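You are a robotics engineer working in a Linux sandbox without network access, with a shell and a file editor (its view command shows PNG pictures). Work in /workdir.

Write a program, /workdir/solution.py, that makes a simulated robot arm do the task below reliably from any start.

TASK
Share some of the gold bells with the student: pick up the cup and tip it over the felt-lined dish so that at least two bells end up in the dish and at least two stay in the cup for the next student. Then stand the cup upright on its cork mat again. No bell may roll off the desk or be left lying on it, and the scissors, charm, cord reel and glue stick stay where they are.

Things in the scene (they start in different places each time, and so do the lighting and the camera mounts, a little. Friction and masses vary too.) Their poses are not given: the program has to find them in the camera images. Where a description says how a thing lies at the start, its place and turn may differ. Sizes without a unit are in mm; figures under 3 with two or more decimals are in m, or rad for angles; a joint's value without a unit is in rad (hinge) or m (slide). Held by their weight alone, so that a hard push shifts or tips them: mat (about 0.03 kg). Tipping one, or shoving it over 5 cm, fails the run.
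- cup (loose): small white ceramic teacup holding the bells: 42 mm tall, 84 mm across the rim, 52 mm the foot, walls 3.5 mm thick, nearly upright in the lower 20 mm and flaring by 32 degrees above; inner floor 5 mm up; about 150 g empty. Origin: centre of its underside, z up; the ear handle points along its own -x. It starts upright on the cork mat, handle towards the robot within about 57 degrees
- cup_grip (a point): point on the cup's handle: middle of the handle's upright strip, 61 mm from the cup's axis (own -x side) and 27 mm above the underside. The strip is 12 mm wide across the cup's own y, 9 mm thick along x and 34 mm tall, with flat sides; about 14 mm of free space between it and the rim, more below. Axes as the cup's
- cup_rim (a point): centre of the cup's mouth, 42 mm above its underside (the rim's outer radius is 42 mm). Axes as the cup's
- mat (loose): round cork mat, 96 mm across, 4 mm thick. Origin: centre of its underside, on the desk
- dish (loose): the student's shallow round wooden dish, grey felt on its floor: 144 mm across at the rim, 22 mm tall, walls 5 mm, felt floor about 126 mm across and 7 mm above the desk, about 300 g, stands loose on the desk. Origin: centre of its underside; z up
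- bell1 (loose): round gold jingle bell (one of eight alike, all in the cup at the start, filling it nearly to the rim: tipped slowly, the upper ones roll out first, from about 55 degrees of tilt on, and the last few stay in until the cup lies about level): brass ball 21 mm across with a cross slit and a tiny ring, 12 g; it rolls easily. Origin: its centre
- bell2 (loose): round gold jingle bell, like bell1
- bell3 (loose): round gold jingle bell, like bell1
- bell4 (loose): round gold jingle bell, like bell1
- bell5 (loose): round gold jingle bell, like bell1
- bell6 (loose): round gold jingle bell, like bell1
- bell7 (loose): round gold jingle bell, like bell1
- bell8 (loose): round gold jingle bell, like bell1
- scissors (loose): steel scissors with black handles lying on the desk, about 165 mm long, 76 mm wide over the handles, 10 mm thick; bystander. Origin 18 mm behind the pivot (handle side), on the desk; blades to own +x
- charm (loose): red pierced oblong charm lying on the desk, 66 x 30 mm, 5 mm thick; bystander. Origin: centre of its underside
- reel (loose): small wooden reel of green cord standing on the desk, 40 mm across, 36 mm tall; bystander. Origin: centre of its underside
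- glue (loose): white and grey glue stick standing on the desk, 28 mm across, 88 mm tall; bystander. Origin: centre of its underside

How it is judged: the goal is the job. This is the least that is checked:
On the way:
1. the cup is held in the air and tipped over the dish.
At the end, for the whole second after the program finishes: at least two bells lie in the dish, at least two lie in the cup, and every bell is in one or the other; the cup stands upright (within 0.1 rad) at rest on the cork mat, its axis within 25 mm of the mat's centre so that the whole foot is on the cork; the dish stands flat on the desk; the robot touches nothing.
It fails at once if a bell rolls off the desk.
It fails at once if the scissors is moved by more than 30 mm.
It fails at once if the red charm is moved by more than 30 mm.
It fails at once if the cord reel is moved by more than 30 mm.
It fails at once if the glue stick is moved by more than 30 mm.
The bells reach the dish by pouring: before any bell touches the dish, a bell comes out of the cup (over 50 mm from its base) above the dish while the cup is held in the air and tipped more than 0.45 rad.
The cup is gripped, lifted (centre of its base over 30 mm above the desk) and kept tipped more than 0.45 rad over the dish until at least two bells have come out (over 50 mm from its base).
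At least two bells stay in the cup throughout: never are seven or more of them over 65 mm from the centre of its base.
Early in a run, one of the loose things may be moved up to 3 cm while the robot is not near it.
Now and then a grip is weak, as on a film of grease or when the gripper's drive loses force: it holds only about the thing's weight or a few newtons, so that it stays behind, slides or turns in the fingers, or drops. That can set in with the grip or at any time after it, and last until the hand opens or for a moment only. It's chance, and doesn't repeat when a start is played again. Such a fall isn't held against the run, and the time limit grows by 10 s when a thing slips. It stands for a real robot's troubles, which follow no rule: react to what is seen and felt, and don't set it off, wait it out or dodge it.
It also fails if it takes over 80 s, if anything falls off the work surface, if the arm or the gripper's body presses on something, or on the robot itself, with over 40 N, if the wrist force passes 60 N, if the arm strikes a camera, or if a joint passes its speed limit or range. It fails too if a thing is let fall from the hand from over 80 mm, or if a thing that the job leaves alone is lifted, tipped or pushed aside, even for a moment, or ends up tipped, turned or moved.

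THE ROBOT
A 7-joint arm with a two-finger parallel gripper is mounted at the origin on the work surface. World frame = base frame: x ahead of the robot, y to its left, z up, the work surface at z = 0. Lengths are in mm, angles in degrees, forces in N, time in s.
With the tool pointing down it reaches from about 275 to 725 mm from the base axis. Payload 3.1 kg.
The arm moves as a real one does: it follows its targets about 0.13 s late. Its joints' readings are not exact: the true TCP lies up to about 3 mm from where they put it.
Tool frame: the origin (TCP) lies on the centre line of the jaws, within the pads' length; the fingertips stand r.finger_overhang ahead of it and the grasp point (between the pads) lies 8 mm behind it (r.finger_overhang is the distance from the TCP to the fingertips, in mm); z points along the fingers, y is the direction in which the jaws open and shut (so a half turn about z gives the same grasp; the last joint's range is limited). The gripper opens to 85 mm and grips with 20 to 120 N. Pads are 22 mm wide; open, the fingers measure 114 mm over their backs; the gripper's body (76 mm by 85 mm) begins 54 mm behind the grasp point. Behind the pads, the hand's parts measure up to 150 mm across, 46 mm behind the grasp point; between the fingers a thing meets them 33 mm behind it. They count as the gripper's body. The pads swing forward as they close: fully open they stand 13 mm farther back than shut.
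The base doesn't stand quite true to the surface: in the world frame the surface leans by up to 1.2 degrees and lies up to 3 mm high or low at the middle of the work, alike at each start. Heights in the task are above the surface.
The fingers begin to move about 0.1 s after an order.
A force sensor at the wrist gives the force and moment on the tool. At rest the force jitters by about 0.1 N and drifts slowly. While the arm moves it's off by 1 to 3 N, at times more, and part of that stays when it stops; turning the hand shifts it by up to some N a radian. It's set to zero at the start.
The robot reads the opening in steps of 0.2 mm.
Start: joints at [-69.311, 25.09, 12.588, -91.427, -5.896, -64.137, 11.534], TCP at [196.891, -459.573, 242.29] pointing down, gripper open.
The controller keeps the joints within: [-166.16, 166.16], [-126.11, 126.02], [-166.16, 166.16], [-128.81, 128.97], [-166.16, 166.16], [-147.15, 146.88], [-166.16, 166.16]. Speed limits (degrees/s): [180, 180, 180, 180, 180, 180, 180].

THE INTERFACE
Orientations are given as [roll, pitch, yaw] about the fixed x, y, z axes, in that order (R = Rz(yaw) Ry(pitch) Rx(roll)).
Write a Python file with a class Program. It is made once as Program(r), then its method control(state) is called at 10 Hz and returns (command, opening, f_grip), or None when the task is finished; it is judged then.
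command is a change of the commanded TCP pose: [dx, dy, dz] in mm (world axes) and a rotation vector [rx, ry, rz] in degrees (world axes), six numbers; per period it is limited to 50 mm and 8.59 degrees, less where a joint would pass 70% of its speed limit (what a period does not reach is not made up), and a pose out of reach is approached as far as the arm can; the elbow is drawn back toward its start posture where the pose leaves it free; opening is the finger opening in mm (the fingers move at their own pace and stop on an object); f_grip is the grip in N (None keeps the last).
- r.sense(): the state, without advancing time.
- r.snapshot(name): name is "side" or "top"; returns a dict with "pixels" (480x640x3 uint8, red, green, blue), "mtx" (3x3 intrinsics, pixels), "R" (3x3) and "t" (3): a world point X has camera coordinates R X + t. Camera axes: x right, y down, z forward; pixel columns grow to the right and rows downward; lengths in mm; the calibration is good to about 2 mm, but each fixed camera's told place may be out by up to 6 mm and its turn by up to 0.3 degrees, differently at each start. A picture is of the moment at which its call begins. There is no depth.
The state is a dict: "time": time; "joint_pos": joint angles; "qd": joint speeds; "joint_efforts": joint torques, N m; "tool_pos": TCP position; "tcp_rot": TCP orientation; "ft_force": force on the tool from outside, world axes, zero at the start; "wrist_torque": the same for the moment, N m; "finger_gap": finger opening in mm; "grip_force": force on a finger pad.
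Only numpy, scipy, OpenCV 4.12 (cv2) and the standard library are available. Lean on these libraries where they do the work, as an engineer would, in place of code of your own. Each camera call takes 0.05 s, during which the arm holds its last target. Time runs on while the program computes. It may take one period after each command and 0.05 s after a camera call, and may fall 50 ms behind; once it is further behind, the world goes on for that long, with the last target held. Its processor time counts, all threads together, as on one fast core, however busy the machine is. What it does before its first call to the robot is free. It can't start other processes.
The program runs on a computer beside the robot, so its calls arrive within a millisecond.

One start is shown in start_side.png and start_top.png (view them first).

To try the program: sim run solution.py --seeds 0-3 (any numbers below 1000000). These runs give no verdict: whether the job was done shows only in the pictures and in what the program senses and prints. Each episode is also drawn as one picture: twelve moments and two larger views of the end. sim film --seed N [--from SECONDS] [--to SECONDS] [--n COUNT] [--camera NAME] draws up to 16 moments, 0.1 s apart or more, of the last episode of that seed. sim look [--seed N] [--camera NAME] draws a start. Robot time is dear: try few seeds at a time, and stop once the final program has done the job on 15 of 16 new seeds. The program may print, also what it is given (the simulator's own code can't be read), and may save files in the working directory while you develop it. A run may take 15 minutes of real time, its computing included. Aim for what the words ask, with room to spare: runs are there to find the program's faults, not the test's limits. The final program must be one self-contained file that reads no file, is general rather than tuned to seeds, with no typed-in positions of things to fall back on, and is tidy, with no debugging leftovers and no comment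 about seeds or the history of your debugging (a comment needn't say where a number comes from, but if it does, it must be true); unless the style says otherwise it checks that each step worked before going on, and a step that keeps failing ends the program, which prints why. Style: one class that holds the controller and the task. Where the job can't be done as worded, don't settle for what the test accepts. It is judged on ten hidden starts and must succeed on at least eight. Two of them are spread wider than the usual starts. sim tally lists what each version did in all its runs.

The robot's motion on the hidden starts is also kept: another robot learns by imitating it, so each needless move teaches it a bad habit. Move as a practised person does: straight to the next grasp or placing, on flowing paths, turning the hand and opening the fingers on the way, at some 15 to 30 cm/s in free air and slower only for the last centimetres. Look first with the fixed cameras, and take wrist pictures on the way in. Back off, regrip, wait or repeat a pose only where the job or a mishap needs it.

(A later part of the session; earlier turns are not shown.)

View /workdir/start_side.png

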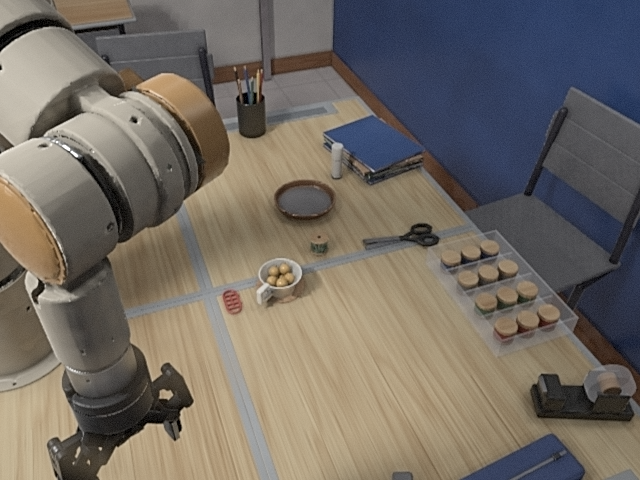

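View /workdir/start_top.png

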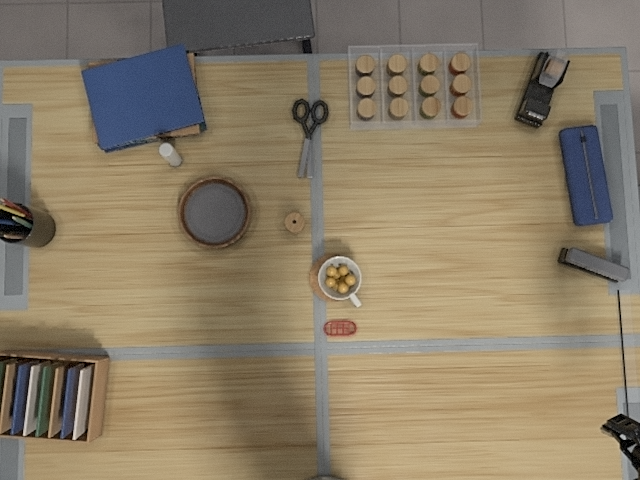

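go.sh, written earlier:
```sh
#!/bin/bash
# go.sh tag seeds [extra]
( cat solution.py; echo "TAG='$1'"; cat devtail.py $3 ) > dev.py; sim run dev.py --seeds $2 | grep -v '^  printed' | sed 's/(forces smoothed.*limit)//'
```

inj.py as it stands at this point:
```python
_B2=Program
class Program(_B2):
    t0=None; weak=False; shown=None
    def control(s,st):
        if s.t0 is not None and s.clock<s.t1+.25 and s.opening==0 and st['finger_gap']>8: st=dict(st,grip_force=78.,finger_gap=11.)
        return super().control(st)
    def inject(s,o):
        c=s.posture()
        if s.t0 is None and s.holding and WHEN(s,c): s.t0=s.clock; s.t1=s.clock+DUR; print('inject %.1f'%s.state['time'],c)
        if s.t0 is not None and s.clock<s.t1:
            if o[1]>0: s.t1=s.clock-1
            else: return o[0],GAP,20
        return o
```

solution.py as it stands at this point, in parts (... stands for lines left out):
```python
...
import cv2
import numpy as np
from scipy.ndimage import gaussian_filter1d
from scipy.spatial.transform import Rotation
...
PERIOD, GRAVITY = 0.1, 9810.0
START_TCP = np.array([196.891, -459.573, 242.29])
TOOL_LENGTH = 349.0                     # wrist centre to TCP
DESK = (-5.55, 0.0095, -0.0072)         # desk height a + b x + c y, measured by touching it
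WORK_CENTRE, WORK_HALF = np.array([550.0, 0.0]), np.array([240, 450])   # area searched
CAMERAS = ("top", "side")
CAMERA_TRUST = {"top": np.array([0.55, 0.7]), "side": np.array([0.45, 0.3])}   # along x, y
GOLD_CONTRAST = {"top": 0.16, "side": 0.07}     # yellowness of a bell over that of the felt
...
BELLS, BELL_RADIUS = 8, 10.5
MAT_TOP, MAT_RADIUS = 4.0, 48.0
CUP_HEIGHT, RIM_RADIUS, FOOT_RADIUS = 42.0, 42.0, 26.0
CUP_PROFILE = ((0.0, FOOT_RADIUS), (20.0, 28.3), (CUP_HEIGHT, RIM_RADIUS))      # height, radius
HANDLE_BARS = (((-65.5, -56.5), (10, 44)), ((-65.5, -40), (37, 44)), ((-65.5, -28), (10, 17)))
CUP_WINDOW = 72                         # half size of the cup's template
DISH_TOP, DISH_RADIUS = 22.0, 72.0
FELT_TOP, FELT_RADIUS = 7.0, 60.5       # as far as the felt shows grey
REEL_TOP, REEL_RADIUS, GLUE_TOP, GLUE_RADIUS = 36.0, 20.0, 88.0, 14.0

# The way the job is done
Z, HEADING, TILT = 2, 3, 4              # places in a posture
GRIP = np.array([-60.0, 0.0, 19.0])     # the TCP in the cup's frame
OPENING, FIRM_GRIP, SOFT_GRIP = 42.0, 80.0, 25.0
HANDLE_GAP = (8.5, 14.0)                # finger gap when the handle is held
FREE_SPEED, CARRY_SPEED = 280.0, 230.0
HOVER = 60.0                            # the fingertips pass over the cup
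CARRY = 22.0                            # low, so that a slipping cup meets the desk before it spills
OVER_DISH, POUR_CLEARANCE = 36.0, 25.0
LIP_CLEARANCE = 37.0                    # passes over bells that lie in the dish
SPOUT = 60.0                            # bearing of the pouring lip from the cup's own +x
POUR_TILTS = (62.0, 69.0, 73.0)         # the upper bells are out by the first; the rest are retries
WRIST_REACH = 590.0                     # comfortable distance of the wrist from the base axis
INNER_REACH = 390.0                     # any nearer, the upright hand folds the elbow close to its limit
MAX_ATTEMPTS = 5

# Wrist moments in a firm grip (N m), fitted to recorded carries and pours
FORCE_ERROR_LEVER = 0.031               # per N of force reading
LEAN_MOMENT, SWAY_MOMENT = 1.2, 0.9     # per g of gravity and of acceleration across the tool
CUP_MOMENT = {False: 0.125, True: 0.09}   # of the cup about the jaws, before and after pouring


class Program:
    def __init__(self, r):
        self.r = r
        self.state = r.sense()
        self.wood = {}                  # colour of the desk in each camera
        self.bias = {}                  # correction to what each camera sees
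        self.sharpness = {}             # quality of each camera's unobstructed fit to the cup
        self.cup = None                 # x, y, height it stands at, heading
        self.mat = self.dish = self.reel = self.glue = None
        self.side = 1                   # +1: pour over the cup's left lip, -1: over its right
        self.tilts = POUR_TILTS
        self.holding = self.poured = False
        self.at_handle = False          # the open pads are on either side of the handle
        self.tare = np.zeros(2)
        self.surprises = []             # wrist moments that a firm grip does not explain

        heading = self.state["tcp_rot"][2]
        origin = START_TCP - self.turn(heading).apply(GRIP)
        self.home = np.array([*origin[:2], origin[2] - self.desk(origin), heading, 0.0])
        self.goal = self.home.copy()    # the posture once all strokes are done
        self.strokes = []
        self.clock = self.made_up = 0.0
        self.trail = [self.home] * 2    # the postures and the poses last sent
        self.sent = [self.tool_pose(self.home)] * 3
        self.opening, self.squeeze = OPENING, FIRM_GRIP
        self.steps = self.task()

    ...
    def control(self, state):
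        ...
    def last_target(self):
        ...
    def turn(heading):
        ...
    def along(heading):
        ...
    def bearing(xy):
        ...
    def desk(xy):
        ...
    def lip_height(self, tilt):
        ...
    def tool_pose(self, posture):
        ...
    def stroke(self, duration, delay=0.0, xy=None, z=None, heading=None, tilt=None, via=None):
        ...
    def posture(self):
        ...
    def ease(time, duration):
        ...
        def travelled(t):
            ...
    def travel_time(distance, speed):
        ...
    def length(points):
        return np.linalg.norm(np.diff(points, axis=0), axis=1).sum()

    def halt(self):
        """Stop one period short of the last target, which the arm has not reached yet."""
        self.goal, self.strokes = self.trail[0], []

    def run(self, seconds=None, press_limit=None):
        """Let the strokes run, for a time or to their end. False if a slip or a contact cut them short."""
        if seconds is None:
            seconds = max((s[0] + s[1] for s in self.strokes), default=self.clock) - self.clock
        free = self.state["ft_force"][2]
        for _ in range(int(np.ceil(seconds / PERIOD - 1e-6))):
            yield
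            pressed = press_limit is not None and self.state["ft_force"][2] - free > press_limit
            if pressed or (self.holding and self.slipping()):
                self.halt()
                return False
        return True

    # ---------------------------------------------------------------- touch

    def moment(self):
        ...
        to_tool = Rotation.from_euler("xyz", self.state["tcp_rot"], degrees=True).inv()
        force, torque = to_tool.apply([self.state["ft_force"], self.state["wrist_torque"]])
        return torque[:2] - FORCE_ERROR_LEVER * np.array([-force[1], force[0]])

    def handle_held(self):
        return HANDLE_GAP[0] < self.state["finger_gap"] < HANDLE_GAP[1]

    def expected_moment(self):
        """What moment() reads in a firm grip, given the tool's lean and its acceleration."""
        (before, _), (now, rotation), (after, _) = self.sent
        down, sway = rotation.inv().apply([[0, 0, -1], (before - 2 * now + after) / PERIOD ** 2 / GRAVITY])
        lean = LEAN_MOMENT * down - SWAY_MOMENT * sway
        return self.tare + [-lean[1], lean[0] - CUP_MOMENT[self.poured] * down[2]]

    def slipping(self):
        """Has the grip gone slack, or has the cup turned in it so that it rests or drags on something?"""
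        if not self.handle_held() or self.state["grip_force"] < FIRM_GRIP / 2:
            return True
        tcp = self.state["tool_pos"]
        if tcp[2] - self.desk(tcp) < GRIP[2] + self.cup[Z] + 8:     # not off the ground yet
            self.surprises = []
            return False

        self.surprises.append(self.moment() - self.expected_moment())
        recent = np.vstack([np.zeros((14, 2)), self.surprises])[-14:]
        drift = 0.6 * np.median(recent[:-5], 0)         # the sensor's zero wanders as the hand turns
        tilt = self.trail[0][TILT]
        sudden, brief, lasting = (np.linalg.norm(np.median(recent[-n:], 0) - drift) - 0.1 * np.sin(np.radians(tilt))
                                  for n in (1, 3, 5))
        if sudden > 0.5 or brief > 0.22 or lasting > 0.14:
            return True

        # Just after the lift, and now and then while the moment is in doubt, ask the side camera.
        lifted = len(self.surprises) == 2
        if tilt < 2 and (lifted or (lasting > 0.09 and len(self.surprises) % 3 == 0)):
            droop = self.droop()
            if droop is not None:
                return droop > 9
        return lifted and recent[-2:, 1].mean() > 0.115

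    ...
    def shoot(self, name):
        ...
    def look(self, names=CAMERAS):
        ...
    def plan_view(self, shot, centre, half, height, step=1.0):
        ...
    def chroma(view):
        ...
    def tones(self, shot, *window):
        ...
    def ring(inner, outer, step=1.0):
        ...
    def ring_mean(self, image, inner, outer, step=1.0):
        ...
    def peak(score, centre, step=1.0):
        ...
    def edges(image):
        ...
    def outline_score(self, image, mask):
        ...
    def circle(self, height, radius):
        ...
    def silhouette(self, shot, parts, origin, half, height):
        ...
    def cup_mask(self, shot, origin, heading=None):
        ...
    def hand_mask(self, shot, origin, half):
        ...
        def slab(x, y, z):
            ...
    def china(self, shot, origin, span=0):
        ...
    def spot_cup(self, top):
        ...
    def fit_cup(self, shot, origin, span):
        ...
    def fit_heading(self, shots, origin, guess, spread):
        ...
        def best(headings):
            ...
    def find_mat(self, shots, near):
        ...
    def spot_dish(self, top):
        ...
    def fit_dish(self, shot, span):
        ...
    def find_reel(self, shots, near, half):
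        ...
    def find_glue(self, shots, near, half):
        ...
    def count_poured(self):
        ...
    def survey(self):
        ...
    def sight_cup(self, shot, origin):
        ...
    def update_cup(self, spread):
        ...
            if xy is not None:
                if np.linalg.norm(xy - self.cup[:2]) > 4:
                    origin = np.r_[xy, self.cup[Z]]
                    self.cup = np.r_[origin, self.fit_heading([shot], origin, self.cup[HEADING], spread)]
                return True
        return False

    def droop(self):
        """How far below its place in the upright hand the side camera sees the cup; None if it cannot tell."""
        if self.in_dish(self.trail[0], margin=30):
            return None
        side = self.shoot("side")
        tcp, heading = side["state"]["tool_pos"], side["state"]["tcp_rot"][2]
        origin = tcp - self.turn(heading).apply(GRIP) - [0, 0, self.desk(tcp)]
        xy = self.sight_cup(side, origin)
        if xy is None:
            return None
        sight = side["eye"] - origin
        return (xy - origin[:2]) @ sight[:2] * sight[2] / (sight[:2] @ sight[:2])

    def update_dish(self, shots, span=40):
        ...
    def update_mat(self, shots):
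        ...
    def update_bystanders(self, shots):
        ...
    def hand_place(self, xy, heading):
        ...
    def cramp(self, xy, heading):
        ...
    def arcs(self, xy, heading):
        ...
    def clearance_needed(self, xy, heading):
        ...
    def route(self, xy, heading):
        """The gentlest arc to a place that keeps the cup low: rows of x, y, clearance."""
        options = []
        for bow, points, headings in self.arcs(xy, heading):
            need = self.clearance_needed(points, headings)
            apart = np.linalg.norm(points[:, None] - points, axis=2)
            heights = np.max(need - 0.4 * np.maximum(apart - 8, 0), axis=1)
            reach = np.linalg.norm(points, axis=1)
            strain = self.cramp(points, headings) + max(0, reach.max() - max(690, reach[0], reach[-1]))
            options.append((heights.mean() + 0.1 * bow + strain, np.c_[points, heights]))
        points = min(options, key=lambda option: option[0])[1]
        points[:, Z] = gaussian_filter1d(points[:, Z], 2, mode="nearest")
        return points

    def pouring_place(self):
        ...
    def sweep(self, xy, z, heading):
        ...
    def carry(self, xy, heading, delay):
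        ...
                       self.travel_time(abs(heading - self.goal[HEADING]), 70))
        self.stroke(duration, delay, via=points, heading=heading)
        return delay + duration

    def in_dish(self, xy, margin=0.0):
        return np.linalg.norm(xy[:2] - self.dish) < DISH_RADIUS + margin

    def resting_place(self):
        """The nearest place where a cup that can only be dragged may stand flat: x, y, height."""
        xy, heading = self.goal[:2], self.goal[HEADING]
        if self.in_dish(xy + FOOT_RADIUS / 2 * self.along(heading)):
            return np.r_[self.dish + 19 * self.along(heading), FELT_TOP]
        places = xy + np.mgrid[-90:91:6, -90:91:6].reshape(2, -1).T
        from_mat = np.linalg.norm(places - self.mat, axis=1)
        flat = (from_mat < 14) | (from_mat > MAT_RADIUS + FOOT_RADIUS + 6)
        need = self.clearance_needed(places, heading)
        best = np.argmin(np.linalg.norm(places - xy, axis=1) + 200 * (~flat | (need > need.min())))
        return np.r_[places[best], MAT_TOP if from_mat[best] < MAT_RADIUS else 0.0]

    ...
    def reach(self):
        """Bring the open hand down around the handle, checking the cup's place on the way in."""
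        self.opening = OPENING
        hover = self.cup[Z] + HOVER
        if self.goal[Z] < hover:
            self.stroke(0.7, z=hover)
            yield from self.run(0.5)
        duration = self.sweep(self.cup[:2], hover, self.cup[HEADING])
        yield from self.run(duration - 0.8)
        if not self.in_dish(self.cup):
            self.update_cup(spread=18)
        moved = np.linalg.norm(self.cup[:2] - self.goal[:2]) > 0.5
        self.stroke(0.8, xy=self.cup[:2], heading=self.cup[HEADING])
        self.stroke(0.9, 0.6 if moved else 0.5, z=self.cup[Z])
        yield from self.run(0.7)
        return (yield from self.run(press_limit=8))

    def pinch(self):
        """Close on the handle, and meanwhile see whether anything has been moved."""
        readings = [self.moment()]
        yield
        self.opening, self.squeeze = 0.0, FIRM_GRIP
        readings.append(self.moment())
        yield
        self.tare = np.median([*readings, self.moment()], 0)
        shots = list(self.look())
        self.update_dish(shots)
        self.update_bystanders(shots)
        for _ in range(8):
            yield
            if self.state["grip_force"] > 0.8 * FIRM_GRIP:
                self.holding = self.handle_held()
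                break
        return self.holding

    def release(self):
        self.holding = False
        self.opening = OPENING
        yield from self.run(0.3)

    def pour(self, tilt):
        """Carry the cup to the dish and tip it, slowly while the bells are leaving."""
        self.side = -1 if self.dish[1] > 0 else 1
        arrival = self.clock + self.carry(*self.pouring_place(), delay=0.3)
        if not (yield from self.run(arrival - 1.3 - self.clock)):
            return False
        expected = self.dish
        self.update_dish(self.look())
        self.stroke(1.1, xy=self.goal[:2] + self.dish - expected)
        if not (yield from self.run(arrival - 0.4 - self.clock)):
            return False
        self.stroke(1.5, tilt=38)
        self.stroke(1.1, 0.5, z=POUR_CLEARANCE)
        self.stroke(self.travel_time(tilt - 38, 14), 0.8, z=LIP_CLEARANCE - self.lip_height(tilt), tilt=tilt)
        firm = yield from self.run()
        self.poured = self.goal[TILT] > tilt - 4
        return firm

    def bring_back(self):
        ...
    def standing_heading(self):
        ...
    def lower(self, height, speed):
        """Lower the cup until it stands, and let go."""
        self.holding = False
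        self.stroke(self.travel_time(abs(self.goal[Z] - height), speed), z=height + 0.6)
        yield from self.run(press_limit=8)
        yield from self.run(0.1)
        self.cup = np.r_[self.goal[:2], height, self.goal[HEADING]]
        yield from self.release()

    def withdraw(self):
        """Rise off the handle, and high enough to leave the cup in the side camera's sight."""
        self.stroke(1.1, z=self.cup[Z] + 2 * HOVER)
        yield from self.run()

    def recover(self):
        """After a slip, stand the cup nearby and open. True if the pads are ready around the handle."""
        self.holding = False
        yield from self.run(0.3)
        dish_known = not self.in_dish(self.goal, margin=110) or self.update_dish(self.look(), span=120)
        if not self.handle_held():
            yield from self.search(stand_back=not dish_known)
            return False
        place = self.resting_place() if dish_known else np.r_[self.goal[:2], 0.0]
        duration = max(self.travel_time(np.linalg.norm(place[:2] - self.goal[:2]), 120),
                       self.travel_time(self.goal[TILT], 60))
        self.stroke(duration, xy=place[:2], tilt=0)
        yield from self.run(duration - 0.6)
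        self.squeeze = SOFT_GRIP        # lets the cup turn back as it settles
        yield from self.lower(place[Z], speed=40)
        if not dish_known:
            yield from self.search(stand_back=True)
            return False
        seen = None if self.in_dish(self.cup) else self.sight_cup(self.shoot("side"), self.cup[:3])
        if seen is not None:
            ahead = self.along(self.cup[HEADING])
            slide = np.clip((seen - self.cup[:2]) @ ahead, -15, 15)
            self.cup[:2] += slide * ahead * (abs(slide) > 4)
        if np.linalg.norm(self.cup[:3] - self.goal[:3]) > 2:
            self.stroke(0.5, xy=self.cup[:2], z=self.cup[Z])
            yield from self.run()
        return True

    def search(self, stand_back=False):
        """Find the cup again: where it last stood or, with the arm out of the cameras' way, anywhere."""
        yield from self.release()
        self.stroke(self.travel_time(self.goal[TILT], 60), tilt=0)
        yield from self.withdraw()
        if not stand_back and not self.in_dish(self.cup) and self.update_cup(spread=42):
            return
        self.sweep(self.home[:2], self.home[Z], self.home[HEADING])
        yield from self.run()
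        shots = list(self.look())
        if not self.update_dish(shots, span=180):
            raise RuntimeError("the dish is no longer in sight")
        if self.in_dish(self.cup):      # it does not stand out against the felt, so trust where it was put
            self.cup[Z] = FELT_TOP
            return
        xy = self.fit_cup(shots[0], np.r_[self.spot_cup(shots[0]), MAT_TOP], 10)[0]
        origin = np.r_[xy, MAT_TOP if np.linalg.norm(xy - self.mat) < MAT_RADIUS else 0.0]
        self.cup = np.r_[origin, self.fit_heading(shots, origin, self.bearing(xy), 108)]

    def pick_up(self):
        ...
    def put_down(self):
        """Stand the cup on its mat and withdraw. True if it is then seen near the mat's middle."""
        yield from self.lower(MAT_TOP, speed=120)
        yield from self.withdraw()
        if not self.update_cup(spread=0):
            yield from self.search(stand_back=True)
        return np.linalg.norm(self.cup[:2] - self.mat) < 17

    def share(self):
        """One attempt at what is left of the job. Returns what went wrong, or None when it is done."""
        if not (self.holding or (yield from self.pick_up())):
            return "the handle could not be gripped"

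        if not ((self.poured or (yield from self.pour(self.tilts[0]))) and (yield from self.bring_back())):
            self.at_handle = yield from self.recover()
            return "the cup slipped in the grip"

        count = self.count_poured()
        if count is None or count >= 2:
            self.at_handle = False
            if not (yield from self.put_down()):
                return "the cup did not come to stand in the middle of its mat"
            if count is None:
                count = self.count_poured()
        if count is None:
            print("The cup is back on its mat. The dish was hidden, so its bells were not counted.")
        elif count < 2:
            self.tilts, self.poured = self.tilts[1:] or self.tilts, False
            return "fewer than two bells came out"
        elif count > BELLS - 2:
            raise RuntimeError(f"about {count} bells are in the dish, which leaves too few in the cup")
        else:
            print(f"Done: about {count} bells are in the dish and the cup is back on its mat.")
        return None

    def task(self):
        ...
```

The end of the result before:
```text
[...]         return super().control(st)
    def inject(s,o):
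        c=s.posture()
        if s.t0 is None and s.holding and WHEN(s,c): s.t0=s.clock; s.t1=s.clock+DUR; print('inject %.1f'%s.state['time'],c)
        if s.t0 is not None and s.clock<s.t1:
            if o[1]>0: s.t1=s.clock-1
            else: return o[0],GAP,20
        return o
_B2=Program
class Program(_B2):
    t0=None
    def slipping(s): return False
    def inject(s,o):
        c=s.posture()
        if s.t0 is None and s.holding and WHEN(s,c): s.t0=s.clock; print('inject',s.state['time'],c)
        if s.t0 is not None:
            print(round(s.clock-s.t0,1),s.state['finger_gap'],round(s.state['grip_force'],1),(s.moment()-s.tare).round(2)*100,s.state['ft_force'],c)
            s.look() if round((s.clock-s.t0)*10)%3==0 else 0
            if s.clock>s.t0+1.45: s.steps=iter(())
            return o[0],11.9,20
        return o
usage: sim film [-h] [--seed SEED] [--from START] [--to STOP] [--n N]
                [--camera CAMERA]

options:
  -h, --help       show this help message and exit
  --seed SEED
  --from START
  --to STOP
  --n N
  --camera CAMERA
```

```bash
cd /workdir && cp solution.py v_before_askew.py && cat > e31.py <<'E'
from ed import *
rep("OPENING, FIRM_GRIP, SOFT_GRIP = 42.0, 80.0, 25.0\n",
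    "OPENING, NARROW_OPENING = 42.0, 26.0    # the narrow one lets no bell in beside the handle\nFIRM_GRIP, SOFT_GRIP, PRESS_LIMIT = 80.0, 25.0, 8.0\n")
rep("LIP_CLEARANCE = 37.0 ","ASKEW_CLEARANCE = 30.0                  # added for a cup that may hang low in the grip\nLIP_CLEARANCE = 37.0 ")
rep("POUR_TILTS = (62.0","FIRST_BELL_TILT = 44.0                  # no bell leaves before this\nPOUR_TILTS = (62.0")
rep("MAX_ATTEMPTS = 5\n","ENOUGH_BELLS = 3                        # one more than is asked for, as the count may be one out\nMAX_ATTEMPTS = 5\n")
rep("        self.tare = np.zeros(2)\n","        self.askew = False              # the cup may sit low or turned in the grip\n        self.tare = np.zeros(2)\n")
rep('''    def run(self, seconds=None, press_limit=None):''','''    def run(self, seconds=None, guarded=False):''')
rep('''pressed = press_limit is not None and self.state["ft_force"][2] - free > press_limit''','''pressed = guarded and self.state["ft_force"][2] - free > PRESS_LIMIT''')
rep('''        return (yield from self.run(press_limit=8))''','''        return (yield from self.run(guarded=True))''')
rep('''    def expected_moment(self):''','''    def squeezing(self):
        return self.state["grip_force"] > 0.8 * self.squeeze

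    def slack(self):
        return self.state["grip_force"] < FIRM_GRIP / 2

    def expected_moment(self):''')
rep('''if not self.handle_held() or self.state["grip_force"] < FIRM_GRIP / 2:''','''if not self.handle_held() or self.slack():''')
rep('''            return True

        # Just after the lift''','''            return True
        if self.askew:
            return False

        # Just after the lift''')
rep('''gaussian_filter1d(points[:, Z], 2, mode="nearest")\n''','''gaussian_filter1d(points[:, Z], 2, mode="nearest") + ASKEW_CLEARANCE * self.askew\n''')
rep('''    def resting_place(self):''','''    def dish_level(self):
        """Height to take the cup to stand at in the dish. Once bells lie there, the fingertips stay above them."""
        return FELT_TOP + (13 if self.poured else 0)

    def resting_place(self):''')
rep("self.along(heading), FELT_TOP]","self.along(heading), self.dish_level()]")
rep("            self.cup[Z] = FELT_TOP\n","            self.cup[Z] = self.dish_level()\n")
between("    def pinch(self):","    def pour(self",'''    def pinch(self):
        """Close on the handle, and meanwhile see whether anything has been moved.

        Among bells the cup may lean, so the grip starts soft and the hand gives way as the pads square it up.
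        """
        self.askew = self.poured and self.in_dish(self.cup)
        readings = [self.moment()]
        yield
        self.opening, self.squeeze = 0.0, SOFT_GRIP if self.askew else FIRM_GRIP
        free = self.state["ft_force"][2]
        readings.append(self.moment())
        yield
        self.tare = np.median([*readings, self.moment()], 0)
        shots = list(self.look())
        self.update_dish(shots)
        self.update_bystanders(shots)
        for _ in range(20):
            yield
            if self.state["ft_force"][2] - free > PRESS_LIMIT:
                self.stroke(PERIOD, z=self.goal[Z] + 1.5)
            elif self.squeezing() and self.squeeze < FIRM_GRIP:
                self.squeeze = min(self.squeeze + 20, FIRM_GRIP)
            elif self.squeezing():
                self.holding = self.handle_held()
                break
        return self.holding

    def release(self, opening=OPENING):
        self.holding = False
        self.opening = opening
        yield from self.run(0.3)

''')
rep("    def pour(self, tilt):\n","    def pour(self):\n")
rep("        self.side = -1 if self.dish[1] > 0 else 1\n","        tilt = self.tilts[0]\n        self.side = -1 if self.dish[1] > 0 else 1\n")
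rep("        self.poured = self.goal[TILT] > tilt - 4\n","        self.poured = self.goal[TILT] > FIRST_BELL_TILT\n        if firm:\n            self.tilts = self.tilts[1:] or self.tilts\n")
rep('''        """Lower the cup until it stands, and let go."""''','''        """Lower the cup until it stands."""''')
rep('''        yield from self.run(press_limit=8)
        yield from self.run(0.1)
        self.cup = np.r_[self.goal[:2], height, self.goal[HEADING]]
        yield from self.release()
''','''        yield from self.run(guarded=True)
        yield from self.run(0.1)
        self.cup = np.r_[self.goal[:2], height, self.goal[HEADING]]
''')
between("    def recover(self):","    def search(self",'''    def recover(self):
        """After a slip, right the cup, stand it nearby and open, ready for a fresh grip."""
        self.holding = self.at_handle = False
        was_slack = self.slack()
        yield from self.run(0.3)
        dish_known = not self.in_dish(self.goal, margin=110) or self.update_dish(self.look(), span=120)
        if not self.handle_held():
            yield from self.search(stand_back=not dish_known)
            return
        place = self.resting_place() if dish_known else np.r_[self.goal[:2], 0.0]
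        duration = max(self.travel_time(np.linalg.norm(place[:2] - self.goal[:2]), 120),
                       self.travel_time(self.goal[TILT], 60))
        self.stroke(duration, xy=place[:2], tilt=0)
        yield from self.run(duration - 0.6)
        if self.poured and was_slack and self.squeezing() and self.handle_held():
            self.holding = self.askew = True    # the grip is firm again, and will do for the way back
            self.surprises = []
            return

        self.squeeze = SOFT_GRIP        # lets the cup turn back as it settles
        yield from self.lower(place[Z], speed=40)
        if not dish_known:
            yield from self.search(stand_back=True)
            return
        self.at_handle = True
        if self.in_dish(self.cup):
            yield from self.release(NARROW_OPENING if self.poured else OPENING)
        else:
            yield from self.release()
            self.follow_slide()
        if not (self.poured and self.in_dish(self.cup)) and np.linalg.norm(self.cup[:3] - self.goal[:3]) > 2:
            self.stroke(0.7, xy=self.cup[:2], z=self.cup[Z])
            yield from self.run(guarded=True)

''')
rep('''    def droop(self):''','''    def follow_slide(self):
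        """Allow for the handle having slid along the pads before they opened."""
        seen = self.sight_cup(self.shoot("side"), self.cup[:3])
        if seen is not None:
            ahead = self.along(self.cup[HEADING])
            slide = np.clip((seen - self.cup[:2]) @ ahead, -15, 15)
            self.cup[:2] += slide * ahead * (abs(slide) > 4)

    def droop(self):''')
rep('''        yield from self.lower(MAT_TOP, speed=120)
''','''        yield from self.lower(MAT_TOP, speed=40 if self.askew else 120)
        yield from self.release()
''')
rep('''(yield from self.pour(self.tilts[0]))) and (yield from self.bring_back())):
            self.at_handle = yield from self.recover()''','''(yield from self.pour())) and (yield from self.bring_back())):
            yield from self.recover()''')
rep("if count is None or count >= 2:","if count is None or count >= ENOUGH_BELLS or self.askew:")
rep('''        elif count < 2:
            self.tilts, self.poured = self.tilts[1:] or self.tilts, False
            return "fewer than two bells came out"''','''        elif count < ENOUGH_BELLS:
            self.poured = False
            return "too few bells came out"''')
save()
E
python3 e31.py && python3 -m pyflakes solution.py; grep -n press_limit solution.py; cat ed.py rv.py
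cat > inj.py <<'E'
_B2=Program
class Program(_B2):
    t0=None
    def control(s,st):
        if HIDE and s.t0 is not None and s.clock<s.t1+.25 and s.opening==0 and st['finger_gap']>8: st=dict(st,grip_force=78.,finger_gap=11.)
        if s.t0 is not None and s.clock<s.t0+9: s.tr.append('%d/%d/%d'%(s.posture()[2],st['ft_force'][2],st['grip_force']))
        o=super().control(st)
        if o is None: print(' '.join(s.tr))
        return o
    tr=[]
    def inject(s,o):
        c=s.posture()
        if s.t0 is None and s.holding and WHEN(s,c): s.t0=s.clock; s.t1=s.clock+DUR; print('inject %.1f'%s.state['time'],c)
        if s.t0 is not None and s.clock<s.t1:
            if o[1]>0: s.t1=s.clock-1
            else: return o[0],GAP,20
        return o
E
cat > gi.sh <<'E'
#!/bin/bash
echo "WHEN=lambda s,c:$3
DUR=${4:-99};GAP=${5:-11.97};HIDE=${6:-1}" > w_$1.py; ./go.sh $1 $2 "w_$1.py inj.py" | grep -v 'drawn\|1 run\|mat \['
E
```

```bash
cd /workdir && ./gi.sh k1 138 's.poured and c[4]<57' 0.3 11.97 0; ./gi.sh k2 138 's.poured and c[4]<57' 99 11.97 1; python3 rv.py k
```

```text
s=open('solution.py').read()
def rep(a,b):
    global s
    assert s.count(a)==1,a
    s=s.replace(a,b)
def between(a,b,new):
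    global s
    i=s.index(a);j=s.index(b,i) if b else len(s);s=s[:i]+new+s[j:]
def save(): open('solution.py','w').write(s)
from solution import *
import pickle,glob,sys,os
from v2 import plot
class R:
    def sense(s):return {'tcp_rot':[0,0,0]}
def load(f):
    log,pics,end,keep=pickle.load(open(f,'rb'));p=Program(R());p.__dict__.update(keep)
    for s in end:s['eye']=-s['R'].T@s['t']
    return p,log,pics,end
if __name__=='__main__':
  rows=[];pl=[]
  for f in sorted(sum([glob.glob('runs/%s*'%a) for a in sys.argv[1:]],[]),key=os.path.getmtime):
    p,log,pics,end=load(f)
    row=[p.plan_view(s,c,95,z,.8) for c,z in((p.dish,12),(p.mat,20)) for s in end]
    row=np.hstack([v.clip(0,255).astype(np.uint8)[::-1,::-1,::-1] for v in row]).copy();cv2.putText(row,f[5:-4],(2,14),0,.5,(0,0,255));rows.append(row)
    L=[l for l in log if l['tare'].any()] or log;m=np.array([l['m']-l['tare'] for l in L]);P=np.array([l['posture'] for l in L])
    im=plot([np.clip(m[:,0],-.4,.4),np.clip(m[:,1],-.4,.4),P[:,2]/200,P[:,4]/200],w=950,h=237);cv2.putText(im,f[5:-4],(200,14),0,.5,(0,0,255));pl.append(im)
  for I,n in((rows,'f'),(pl,'g')):
    I+=[I[0]*0]*(len(I)%2);cv2.imwrite('pics/%s.png'%n,np.vstack([np.hstack(I[i:i+2]) for i in range(0,len(I),2)]))
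```

```text
seed 138: ran (21.15 s)
  peaks : {'wrist_N': 23.8, 'joint_speed': 0.29}
      3.0 cup True [0. 0. 0. 0.]
      4.7 dish top [-19.  14.] 0.56
      5.5 droop 4.7 [-2.3 -1.   7.9  3.3]
      7.1 dish top [0. 0.] 0.58
      8.4 droop None [ -0.8  17.4 -17.8   1.6]
    inject 11.8 [ 541.4 -312.    36.     9.3   56.8]
      11.9 HALT [ 541.4 -312.    36.     9.3   52.8] 10 [-8.6  1.3 -8.6  2.1 -3.4 -1.4 -4.7  8.7]
      12.2 dish top [-3.  1.] 0.19
      12.2 dish side [-3. -2.] 0.28
    13.4 s: the cup slipped in the grip
      16.6 dish top [3. 3.] 0.5
      18.2 HALT [618.9 203.1   6.2   9.3   0. ] 80 [ 0.   6.2  0.3  6.5 -3.  10.1 -1.9  8.6]
      19.7 cup True [0. 0. 0. 0.]
    Done: about 4 bells are in the dish and the cup is back on its mat.
    dish [ 555. -270.] runs/k1_44394.pkl
    35/-3/79 36/-2/9 35/-2/9 35/-3/8 35/-5/9 35/-2/77 35/-3/77 35/-4/77 35/-3/77 35/-3/77 35/-3/77 35/-3/77 35/-2/77 35/-2/77 35/-2/77 35/-2/77 36/-1/77 39/-2/77 46/-3/77 55/-2/77 62/-2/77 65/-1/77 65/-2/77 66/-2/77 66/-2/77 65/-1/77 65/-1/77 65/-1/77 60/-1/77 54/-1/77 52/-2/77 52/-2/77 52/-2/77 52/-1/77 52/-2/77 52/-3/77 52/-1/77 52/-2/77 52/-2/77 52/-1/77 52/-2/77 52/-2/77 52/-1/77 52/-2/77 52/-1/77 52/-1/77 51/-2/77 51/-1/77 50/-2/77 48/-2/77 45/-2/77 42/-2/77 38/-1/77 34/-2/77 30/-1/77 26/-1/77 22/-2/77 18/-2/77 14/-2/77 11/-2/77 8/-2/77 6/12/79 8/20/81 8/26/81 8/0/0 8/0/0 8/0/0 12/0/0 21/0/0 36/0/0 55/0/0 76/0/0 95/0/0 110/0/0 119/0/0 123/1/0 124/0/0
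seed 138: ran (23.85 s)
  peaks : {'wrist_N': 35.37, 'joint_speed': 0.32}
      3.0 cup True [0. 0. 0. 0.]
      4.7 dish top [-19.  14.] 0.56
      5.5 droop 4.7 [-2.3 -1.   7.9  3.3]
      7.1 dish top [0. 0.] 0.58
      8.4 droop None [ -0.8  17.4 -17.8   1.6]
    inject 11.8 [ 541.4 -312.    36.     9.3   56.8]
      13.2 HALT [ 532.7 -253.6   36.     9.3    0.1] 78 [ -4.9  20.8 -10.3  19.  -14.6  12.1 -20.3  24.9]
      13.4 dish top [-2.  1.] 0.2
      13.4 dish side [-3. -2.] 0.31
    15.6 s: the cup slipped in the grip
      15.8 dish top [19. 40.] 0.07
      15.8 dish side [4. 4.] 0.26
      19.4 dish top [-2. -1.] 0.47
      20.9 HALT [618.9 203.1  11.    9.3   0. ] 82 [ 1.  -6.4  1.6 -4.8 -1.5  2.1  2.1  2.4]
      22.4 cup True [ 1. -6.  0. -1.]
    Done: about 4 bells are in the dish and the cup is back on its mat.
    dish [ 559. -266.] runs/k2_44394.pkl
    35/-3/78 36/-2/78 36/-3/78 36/-3/78 36/-3/78 36/-3/78 36/-2/78 36/-1/78 36/-3/78 36/-2/78 36/-1/78 36/-1/78 36/-1/78 36/0/78 36/0/78 36/0/78 36/0/78 36/0/78 36/0/78 36/0/78 36/0/78 36/0/78 35/0/78 35/0/78 34/0/78 32/0/78 29/0/78 26/0/78 24/0/78 22/0/78 21/0/78 20/0/78 20/0/78 20/0/78 20/0/8 20/0/0 20/0/0 20/0/0 20/0/0 20/0/25 20/0/47 20/0/65 20/-1/79 21/-2/79 24/-2/79 30/-3/79 40/-2/79 50/-2/79 59/-1/79 64/-1/79 65/-2/79 66/-1/79 66/-2/79 65/-2/79 65/-1/79 65/0/79 63/-2/79 57/0/79 53/-2/79 52/-3/79 52/-3/79 52/-1/79 52/-3/79 52/-3/79 52/-2/79 52/-1/79 52/-2/79 52/-2/79 52/-2/79 52/-1/79 52/-2/79 52/-2/79 52/-1/79 52/-2/79 51/-1/79 51/-1/79 50/-1/79 48/-2/79 45/-2/79 42/-2/79 38/-1/79 34/-2/79 30/-2/79 26/-1/79 22/-1/79 18/-2/79 14/-1/79 11/19/82 14/35/84 14/34/84
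```

```bash
cd /workdir && cat > t16.py <<'E'
from rv import *
for f in sorted(glob.glob('runs/*.pkl'),key=os.path.getmtime):
    try: log=pickle.load(open(f,'rb'))[0]
    except Exception: continue
    if not isinstance(log,list) or 'opening' not in log[0]: continue
    seg=[round(l['st']['grip_force']) for a,l in zip(log,log[1:]) if not l['holding'] and l['opening']==0]
    if len(seg)>30: print(f,seg)
E
python3 t16.py | cut -c1-330
```

View /workdir/pics/f.png

```text
runs/c_46129.pkl [0, 0, 0, 77, 77, 77, 77, 77, 77, 77, 77, 77, 77, 77, 77, 77, 77, 77, 77, 77, 77, 77, 77, 77, 0, 0, 0, 84, 84, 84, 84, 84, 84, 84, 84, 84, 84]
runs/d3_44021.pkl [0, 0, 0, 78, 78, 78, 78, 78, 78, 78, 78, 78, 78, 78, 78, 78, 78, 78, 0, 0, 0, 81, 81, 81, 81, 81, 81, 81, 81, 81, 81, 81, 81, 81, 81, 81, 81, 81, 81, 81, 81, 81, 81, 81, 0, 0, 0, 78, 78, 78, 78, 78, 78, 78, 78, 78, 78]
runs/d6_46289.pkl [0, 0, 0, 14, 10, 10, 79, 79, 79, 79, 79, 79, 79, 79, 79, 0, 0, 0, 77, 77, 78, 77, 76, 77, 77, 77, 77, 77, 77, 77, 77, 77, 77, 77, 77, 77, 77, 77, 77, 77, 77, 0, 0, 0, 78, 78, 78, 78, 78, 78, 78, 78, 78, 78, 78, 78, 0, 0, 0, 79, 79, 79, 79, 79, 79, 81]
runs/e1_46048.pkl [0, 0, 0, 78, 78, 78, 78, 78, 78, 78, 78, 78, 78, 78, 78, 78, 78, 78, 78, 78, 78, 0, 0, 0, 81, 81, 81, 81, 81, 81, 81, 81, 81, 81]
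runs/f1_45138.pkl [0, 0, 1, 78, 78, 78, 78, 78, 78, 78, 78, 78, 78, 78, 78, 78, 78, 78, 78, 78, 0, 0, 1, 78, 78, 78, 78, 78, 78, 78, 78, 78, 78]
runs/f2_44995.pkl [0, 0, 0, 78, 78, 78, 78, 78, 78, 78, 78, 78, 78, 78, 78, 78, 78, 78, 78, 78, 78, 78, 78, 78, 78, 0, 0, 0, 78, 78, 78, 78, 78, 78, 78, 78, 78, 78]
runs/f4_44021.pkl [0, 0, 0, 78, 78, 78, 78, 78, 78, 78, 78, 78, 78, 78, 78, 78, 78, 78, 78, 78, 78, 78, 78, 78, 78, 78, 78, 0, 0, 0, 80, 80, 80, 80, 80, 80, 82]
runs/f5_46097.pkl [0, 0, 0, 78, 78, 78, 78, 78, 78, 78, 78, 78, 78, 78, 78, 78, 78, 78, 78, 78, 78, 78, 78, 78, 78, 78, 78, 78, 0, 0, 0, 78, 78, 78, 78, 78, 78, 78, 78, 78, 78]
runs/k1_44394.pkl [0, 0, 0, 10, 10, 9, 9, 78, 78, 78, 78, 78, 78, 78, 78, 78, 78, 78, 78, 78, 78, 78, 78, 78, 78, 78, 78, 78, 78, 78, 78, 78, 78, 80]
runs/k2_44394.pkl [0, 0, 0, 78, 78, 78, 78, 78, 78, 78, 78, 78, 78, 78, 78, 78, 78, 78, 78, 78, 78, 78, 78, 0, 0, 25, 47, 66, 79, 79, 79, 79, 79, 79, 79, 79, 79, 79, 79, 79, 79, 79, 82]
```

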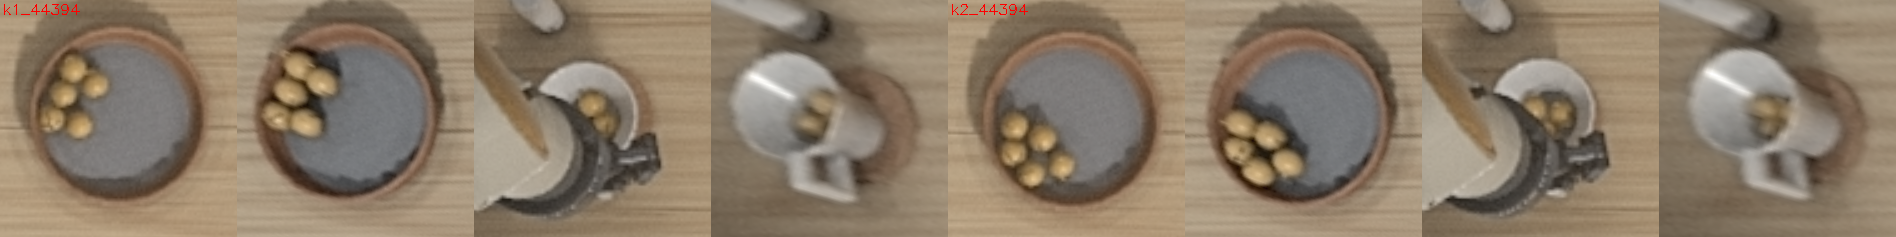

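```bash
cd /workdir && cat > e32.py <<'E'
from ed import *
rep("""        self.squeeze = SOFT_GRIP        # lets the cup turn back as it settles
        yield from self.lower(place[Z], speed=40)""","""        yield from self.lower(place[Z], speed=30)""")
rep("""        yield from self.lower(MAT_TOP, speed=40 if self.askew else 120)
""","""        if self.askew:                  # it may touch early, so feel for the mat
            self.stroke(0.8, z=MAT_TOP + 20)
            yield from self.run(0.4)
        yield from self.lower(MAT_TOP, speed=15 if self.askew else 120)
""")
between("""        self.at_handle = True
        if self.in_dish(self.cup):""","    def search(self","""        self.at_handle = True
        if self.among_bells():
            yield from self.release(NARROW_OPENING)
            return
        yield from self.release()
        if not self.in_dish(self.cup):
            self.follow_slide()
        if np.linalg.norm(self.cup[:3] - self.goal[:3]) > 2:
            self.stroke(0.7, xy=self.cup[:2], z=self.cup[Z])
            yield from self.run(guarded=True)

""")
rep("self.askew = self.poured and self.in_dish(self.cup)","self.askew = self.among_bells()")
rep("    def dish_level(self):","""    def among_bells(self):
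        return self.poured and self.in_dish(self.cup)

    def dish_level(self):""")
save()
E
python3 e32.py; ./gi.sh m1 118 'not s.poured and c[4]>48' 99 11.97 0; ./gi.sh m2 124 'not s.poured and c[4]>58' 99 11.97 1; ./gi.sh m3 107 'not s.poured and c[4]>42' 0.3 11.97 0;  python3 rv.py m
```

View /workdir/pics/f.png

```text
seed 118: ran (20.65 s)
  peaks : {'wrist_N': 30.13, 'joint_speed': 0.32}
      1.5 cup True [0. 0. 0. 0.]
      3.1 dish top [-15.   4.] 0.63
      4.0 droop None [-1.4 -3.2  2.5 -2. ]
      6.0 dish top [-2. -1.] 0.37
    inject 8.8 [621.8 340.8  27.8 -24.8  48.5]
      8.9 HALT [621.8 340.8  28.2 -24.8  49.9] 6 [-3.1 -3.5 -3.1 -2.8 -1.3 -3.7 -4.2 -1.8]
      9.2 dish top [ 53. -33.] 0.16
      9.2 dish side [3. 1.] 0.32
    11.8 s: the cup slipped in the grip
      11.9 dish top [-2. -2.] 0.3
      16.1 dish top [0. 1.] 0.53
      17.7 HALT [ 541.1 -266.2   11.6  -24.8    0. ] 83 [ 0.4 -3.1  4.4  1.  -0.9  1.2 -0.1  0.1]
      19.2 cup True [0. 0. 0. 0.]
    Done: about 4 bells are in the dish and the cup is back on its mat.
    dish [627. 293.] runs/m1_44452.pkl
    27/-1/77 28/-1/5 27/-2/6 27/0/6 27/-2/6 27/-1/6 27/-1/6 27/-2/6 27/-2/6 27/-1/5 27/-2/5 27/-2/5 27/-2/5 27/-1/5 27/0/1 27/2/5 27/1/5 26/0/3 25/0/2 23/0/2 22/0/2 21/0/2 20/0/1 20/0/0 20/0/2 20/0/3 20/0/4 20/0/0 20/0/0 20/0/0 20/0/0 20/-1/25 20/-1/49 20/-1/67 20/-1/79 21/-2/80 24/-2/80 30/-2/80 40/-2/80 50/-1/80 59/-1/80 64/0/80 65/-1/80 66/0/80 66/-2/80 65/-2/80 65/-2/80 65/-1/80 63/-1/80 60/-2/80 63/-2/80 70/-2/80 75/-1/80 77/-3/80 77/-1/80 77/-1/80 77/-1/80 77/-1/80 74/-1/80 67/-1/80 59/0/80 53/-3/80 52/-3/80 52/-1/80 52/-1/80 52/-2/80 52/-2/80 52/-1/80 52/-1/80 52/-1/80 51/-1/80 49/-1/80 44/-1/80 38/-1/80 31/-1/80 26/-2/80 23/-2/80 22/-2/80 21/-1/80 20/-1/80 18/-1/80 17/-1/80 15/-1/80 14/-1/80 13/5/81 11/20/83 13/29/84 13/28/84 13/0/0 13/0/0 13/0/0
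seed 124: ran (26.05 s)
  peaks : {'wrist_N': 17.84, 'joint_speed': 0.44}
      1.7 cup True [0. 0. 0. 0.]
      3.4 dish top [-15. -26.] 0.63
      4.2 droop None [-1.6 -3.3 -0.9 -3.3]
      5.2 dish top [0. 0.] 0.64
      5.3 droop None [ 9.4  8.8 15.2  6.6]
      5.7 droop None [ 5.2 -4.2 10.1  3. ]
      6.3 droop None [14.9  2.9 16.2  5.2]
    inject 8.7 [626.9 231.   30.4 -28.7  58.3]
      11.3 HALT [597.9 181.1  36.  -28.7   0.1] 78 [15.5 15.6 14.1 15.  34.5 16.9 33.9 33.7]
      11.6 dish top [-1. -2.] 0.39
    13.8 s: the cup slipped in the grip
      14.1 dish top [ 1. -1.] 0.38
    16.4 s: the handle could not be gripped
      16.6 dish top [0. 1.] 0.37
    19.1 s: the handle could not be gripped
      19.2 dish top [0. 0.] 0.38
      22.4 dish top [0. 0.] 0.53
      23.1 HALT [ 456.2 -122.7   26.4  -28.7    0. ] 85 [ 1.   1.4  1.6  1.1 -2.   4.3  0.2  2.7]
      24.6 cup True [-7.  4.  0. -4.]
    Done: about 5 bells are in the dish and the cup is back on its mat.
    dish [628. 182.] runs/m2_47145.pkl
    30/-1/78 30/0/78 31/0/78 31/0/78 31/0/78 31/0/78 31/0/78 31/0/78 31/0/78 33/0/78 35/-1/78 35/-1/78 36/0/78 36/0/78 36/0/78 36/0/78 36/-1/78 36/0/78 36/0/78 36/0/78 36/0/78 36/0/78 36/0/78 36/-1/78 36/0/78 36/-1/78 36/-2/78 36/0/78 36/0/78 36/0/78 36/0/78 36/0/78 36/0/78 35/0/78 35/0/78 34/0/78 33/0/78 31/0/78 28/0/78 26/0/78 24/0/78 22/0/78 21/0/78 20/0/78 20/0/78 20/1/78 20/-2/78 20/0/1 20/0/0 20/0/0 20/0/0 20/0/0 20/0/28 20/0/49 20/0/22 20/0/17 20/0/16 20/0/16 20/0/16 20/0/16 20/0/16 20/0/16 20/0/16 20/0/16 20/0/16 20/0/16 20/0/16 20/0/16 20/0/16 20/0/16 20/0/16 20/0/16 20/0/16 20/0/0 20/0/0 20/0/0 20/0/0 20/0/0 20/1/28 20/2/49 20/0/43 20/0/26 20/0/26 20/0/26 20/0/26 20/0/26 20/0/26 20/0/26 20/0/26 20/0/26 20/0/26
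seed 107: ran (28.05 s)
  peaks : {'wrist_N': 4.3, 'joint_speed': 0.3}
      3.1 cup True [0. 0. 0. 0.]
      4.8 dish top [-13. -24.] 0.64
      5.7 droop 6.7 [2.3 3.7 1.4 4.1]
      7.1 dish top [0. 0.] 0.64
    inject 9.4 [ 429.1 -243.6   26.4  -14.4   42.9]
      9.7 HALT [ 429.1 -243.6   26.7  -14.4   44.3] 22 [-2.9 -0.4 -0.7  0.4 -0.2 -0.1 -0.5  2.2]
      9.9 dish top [-2.  0.] 0.2
      9.9 dish side [0. 0.] 0.41
    12.8 s: the cup slipped in the grip
      12.9 dish top [ 1. -3.] 0.18
      12.9 dish side [2. 2.] 0.31
      13.3 dish top [-1. -6.] 0.18
      13.3 dish side [0. 0.] 0.34
      13.6 HALT [ 480.4 -214.7   11.5  -14.4    0. ] 24 []
      13.8 dish top [-2. -6.] 0.18
      13.8 dish side [-1. -3.] 0.34
    15.3 s: the cup slipped in the grip
      15.6 dish top [ 0. -5.] 0.16
      15.6 dish side [0. 1.] 0.31
      15.9 dish top [ 0. -6.] 0.15
      15.9 dish side [1. 2.] 0.34
      16.4 droop None [ 0.5  6.9 -1.5  7.4]
      24.1 dish top [-2. -2.] 0.54
      26.6 cup True [-5. -7.  0. -1.]
    Done: about 4 bells are in the dish and the cup is back on its mat.
    dish [ 464. -208.] runs/m3_43270.pkl
    26/-3/78 26/-3/22 26/-4/22 26/-3/22 26/-3/22 26/-3/76 26/-3/76 26/-3/76 26/-3/76 26/-3/76 26/-3/76 26/-1/76 26/-1/76 26/0/82 26/-2/82 25/-2/82 25/-2/82 23/0/82 21/-2/82 18/0/82 16/-2/82 13/-2/82 11/-2/82 9/-1/82 8/-1/82 7/-1/82 7/1/82 7/3/82 7/3/83 7/4/83 7/0/0 7/0/0 7/0/0 7/0/0 7/0/0 7/3/77 8/1/77 11/0/23 8/0/23 8/0/23 8/0/23 8/0/23 8/0/23 8/0/23 8/0/23 7/0/23 7/0/23 7/0/23 7/1/23 7/1/23 7/1/23 7/1/23 7/0/23 7/0/0 7/0/0 7/0/0 7/0/0 7/0/0 7/3/77 8/0/77 11/0/77 18/-2/77 26/-1/77 32/0/77 35/0/77 36/-1/77 36/-2/77 36/-2/77 36/-1/77 36/-1/77 36/-1/77 36/-2/77 36/-1/77 36/-1/77 35/-1/77 35/-1/77 34/-2/77 33/-2/77 31/-3/77 29/-2/77 28/-2/77 26/-3/77 26/-3/77 26/-3/78 26/-3/78 27/-3/78 27/-3/78 27/-3/78 28/-3/78 28/-3/78
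```

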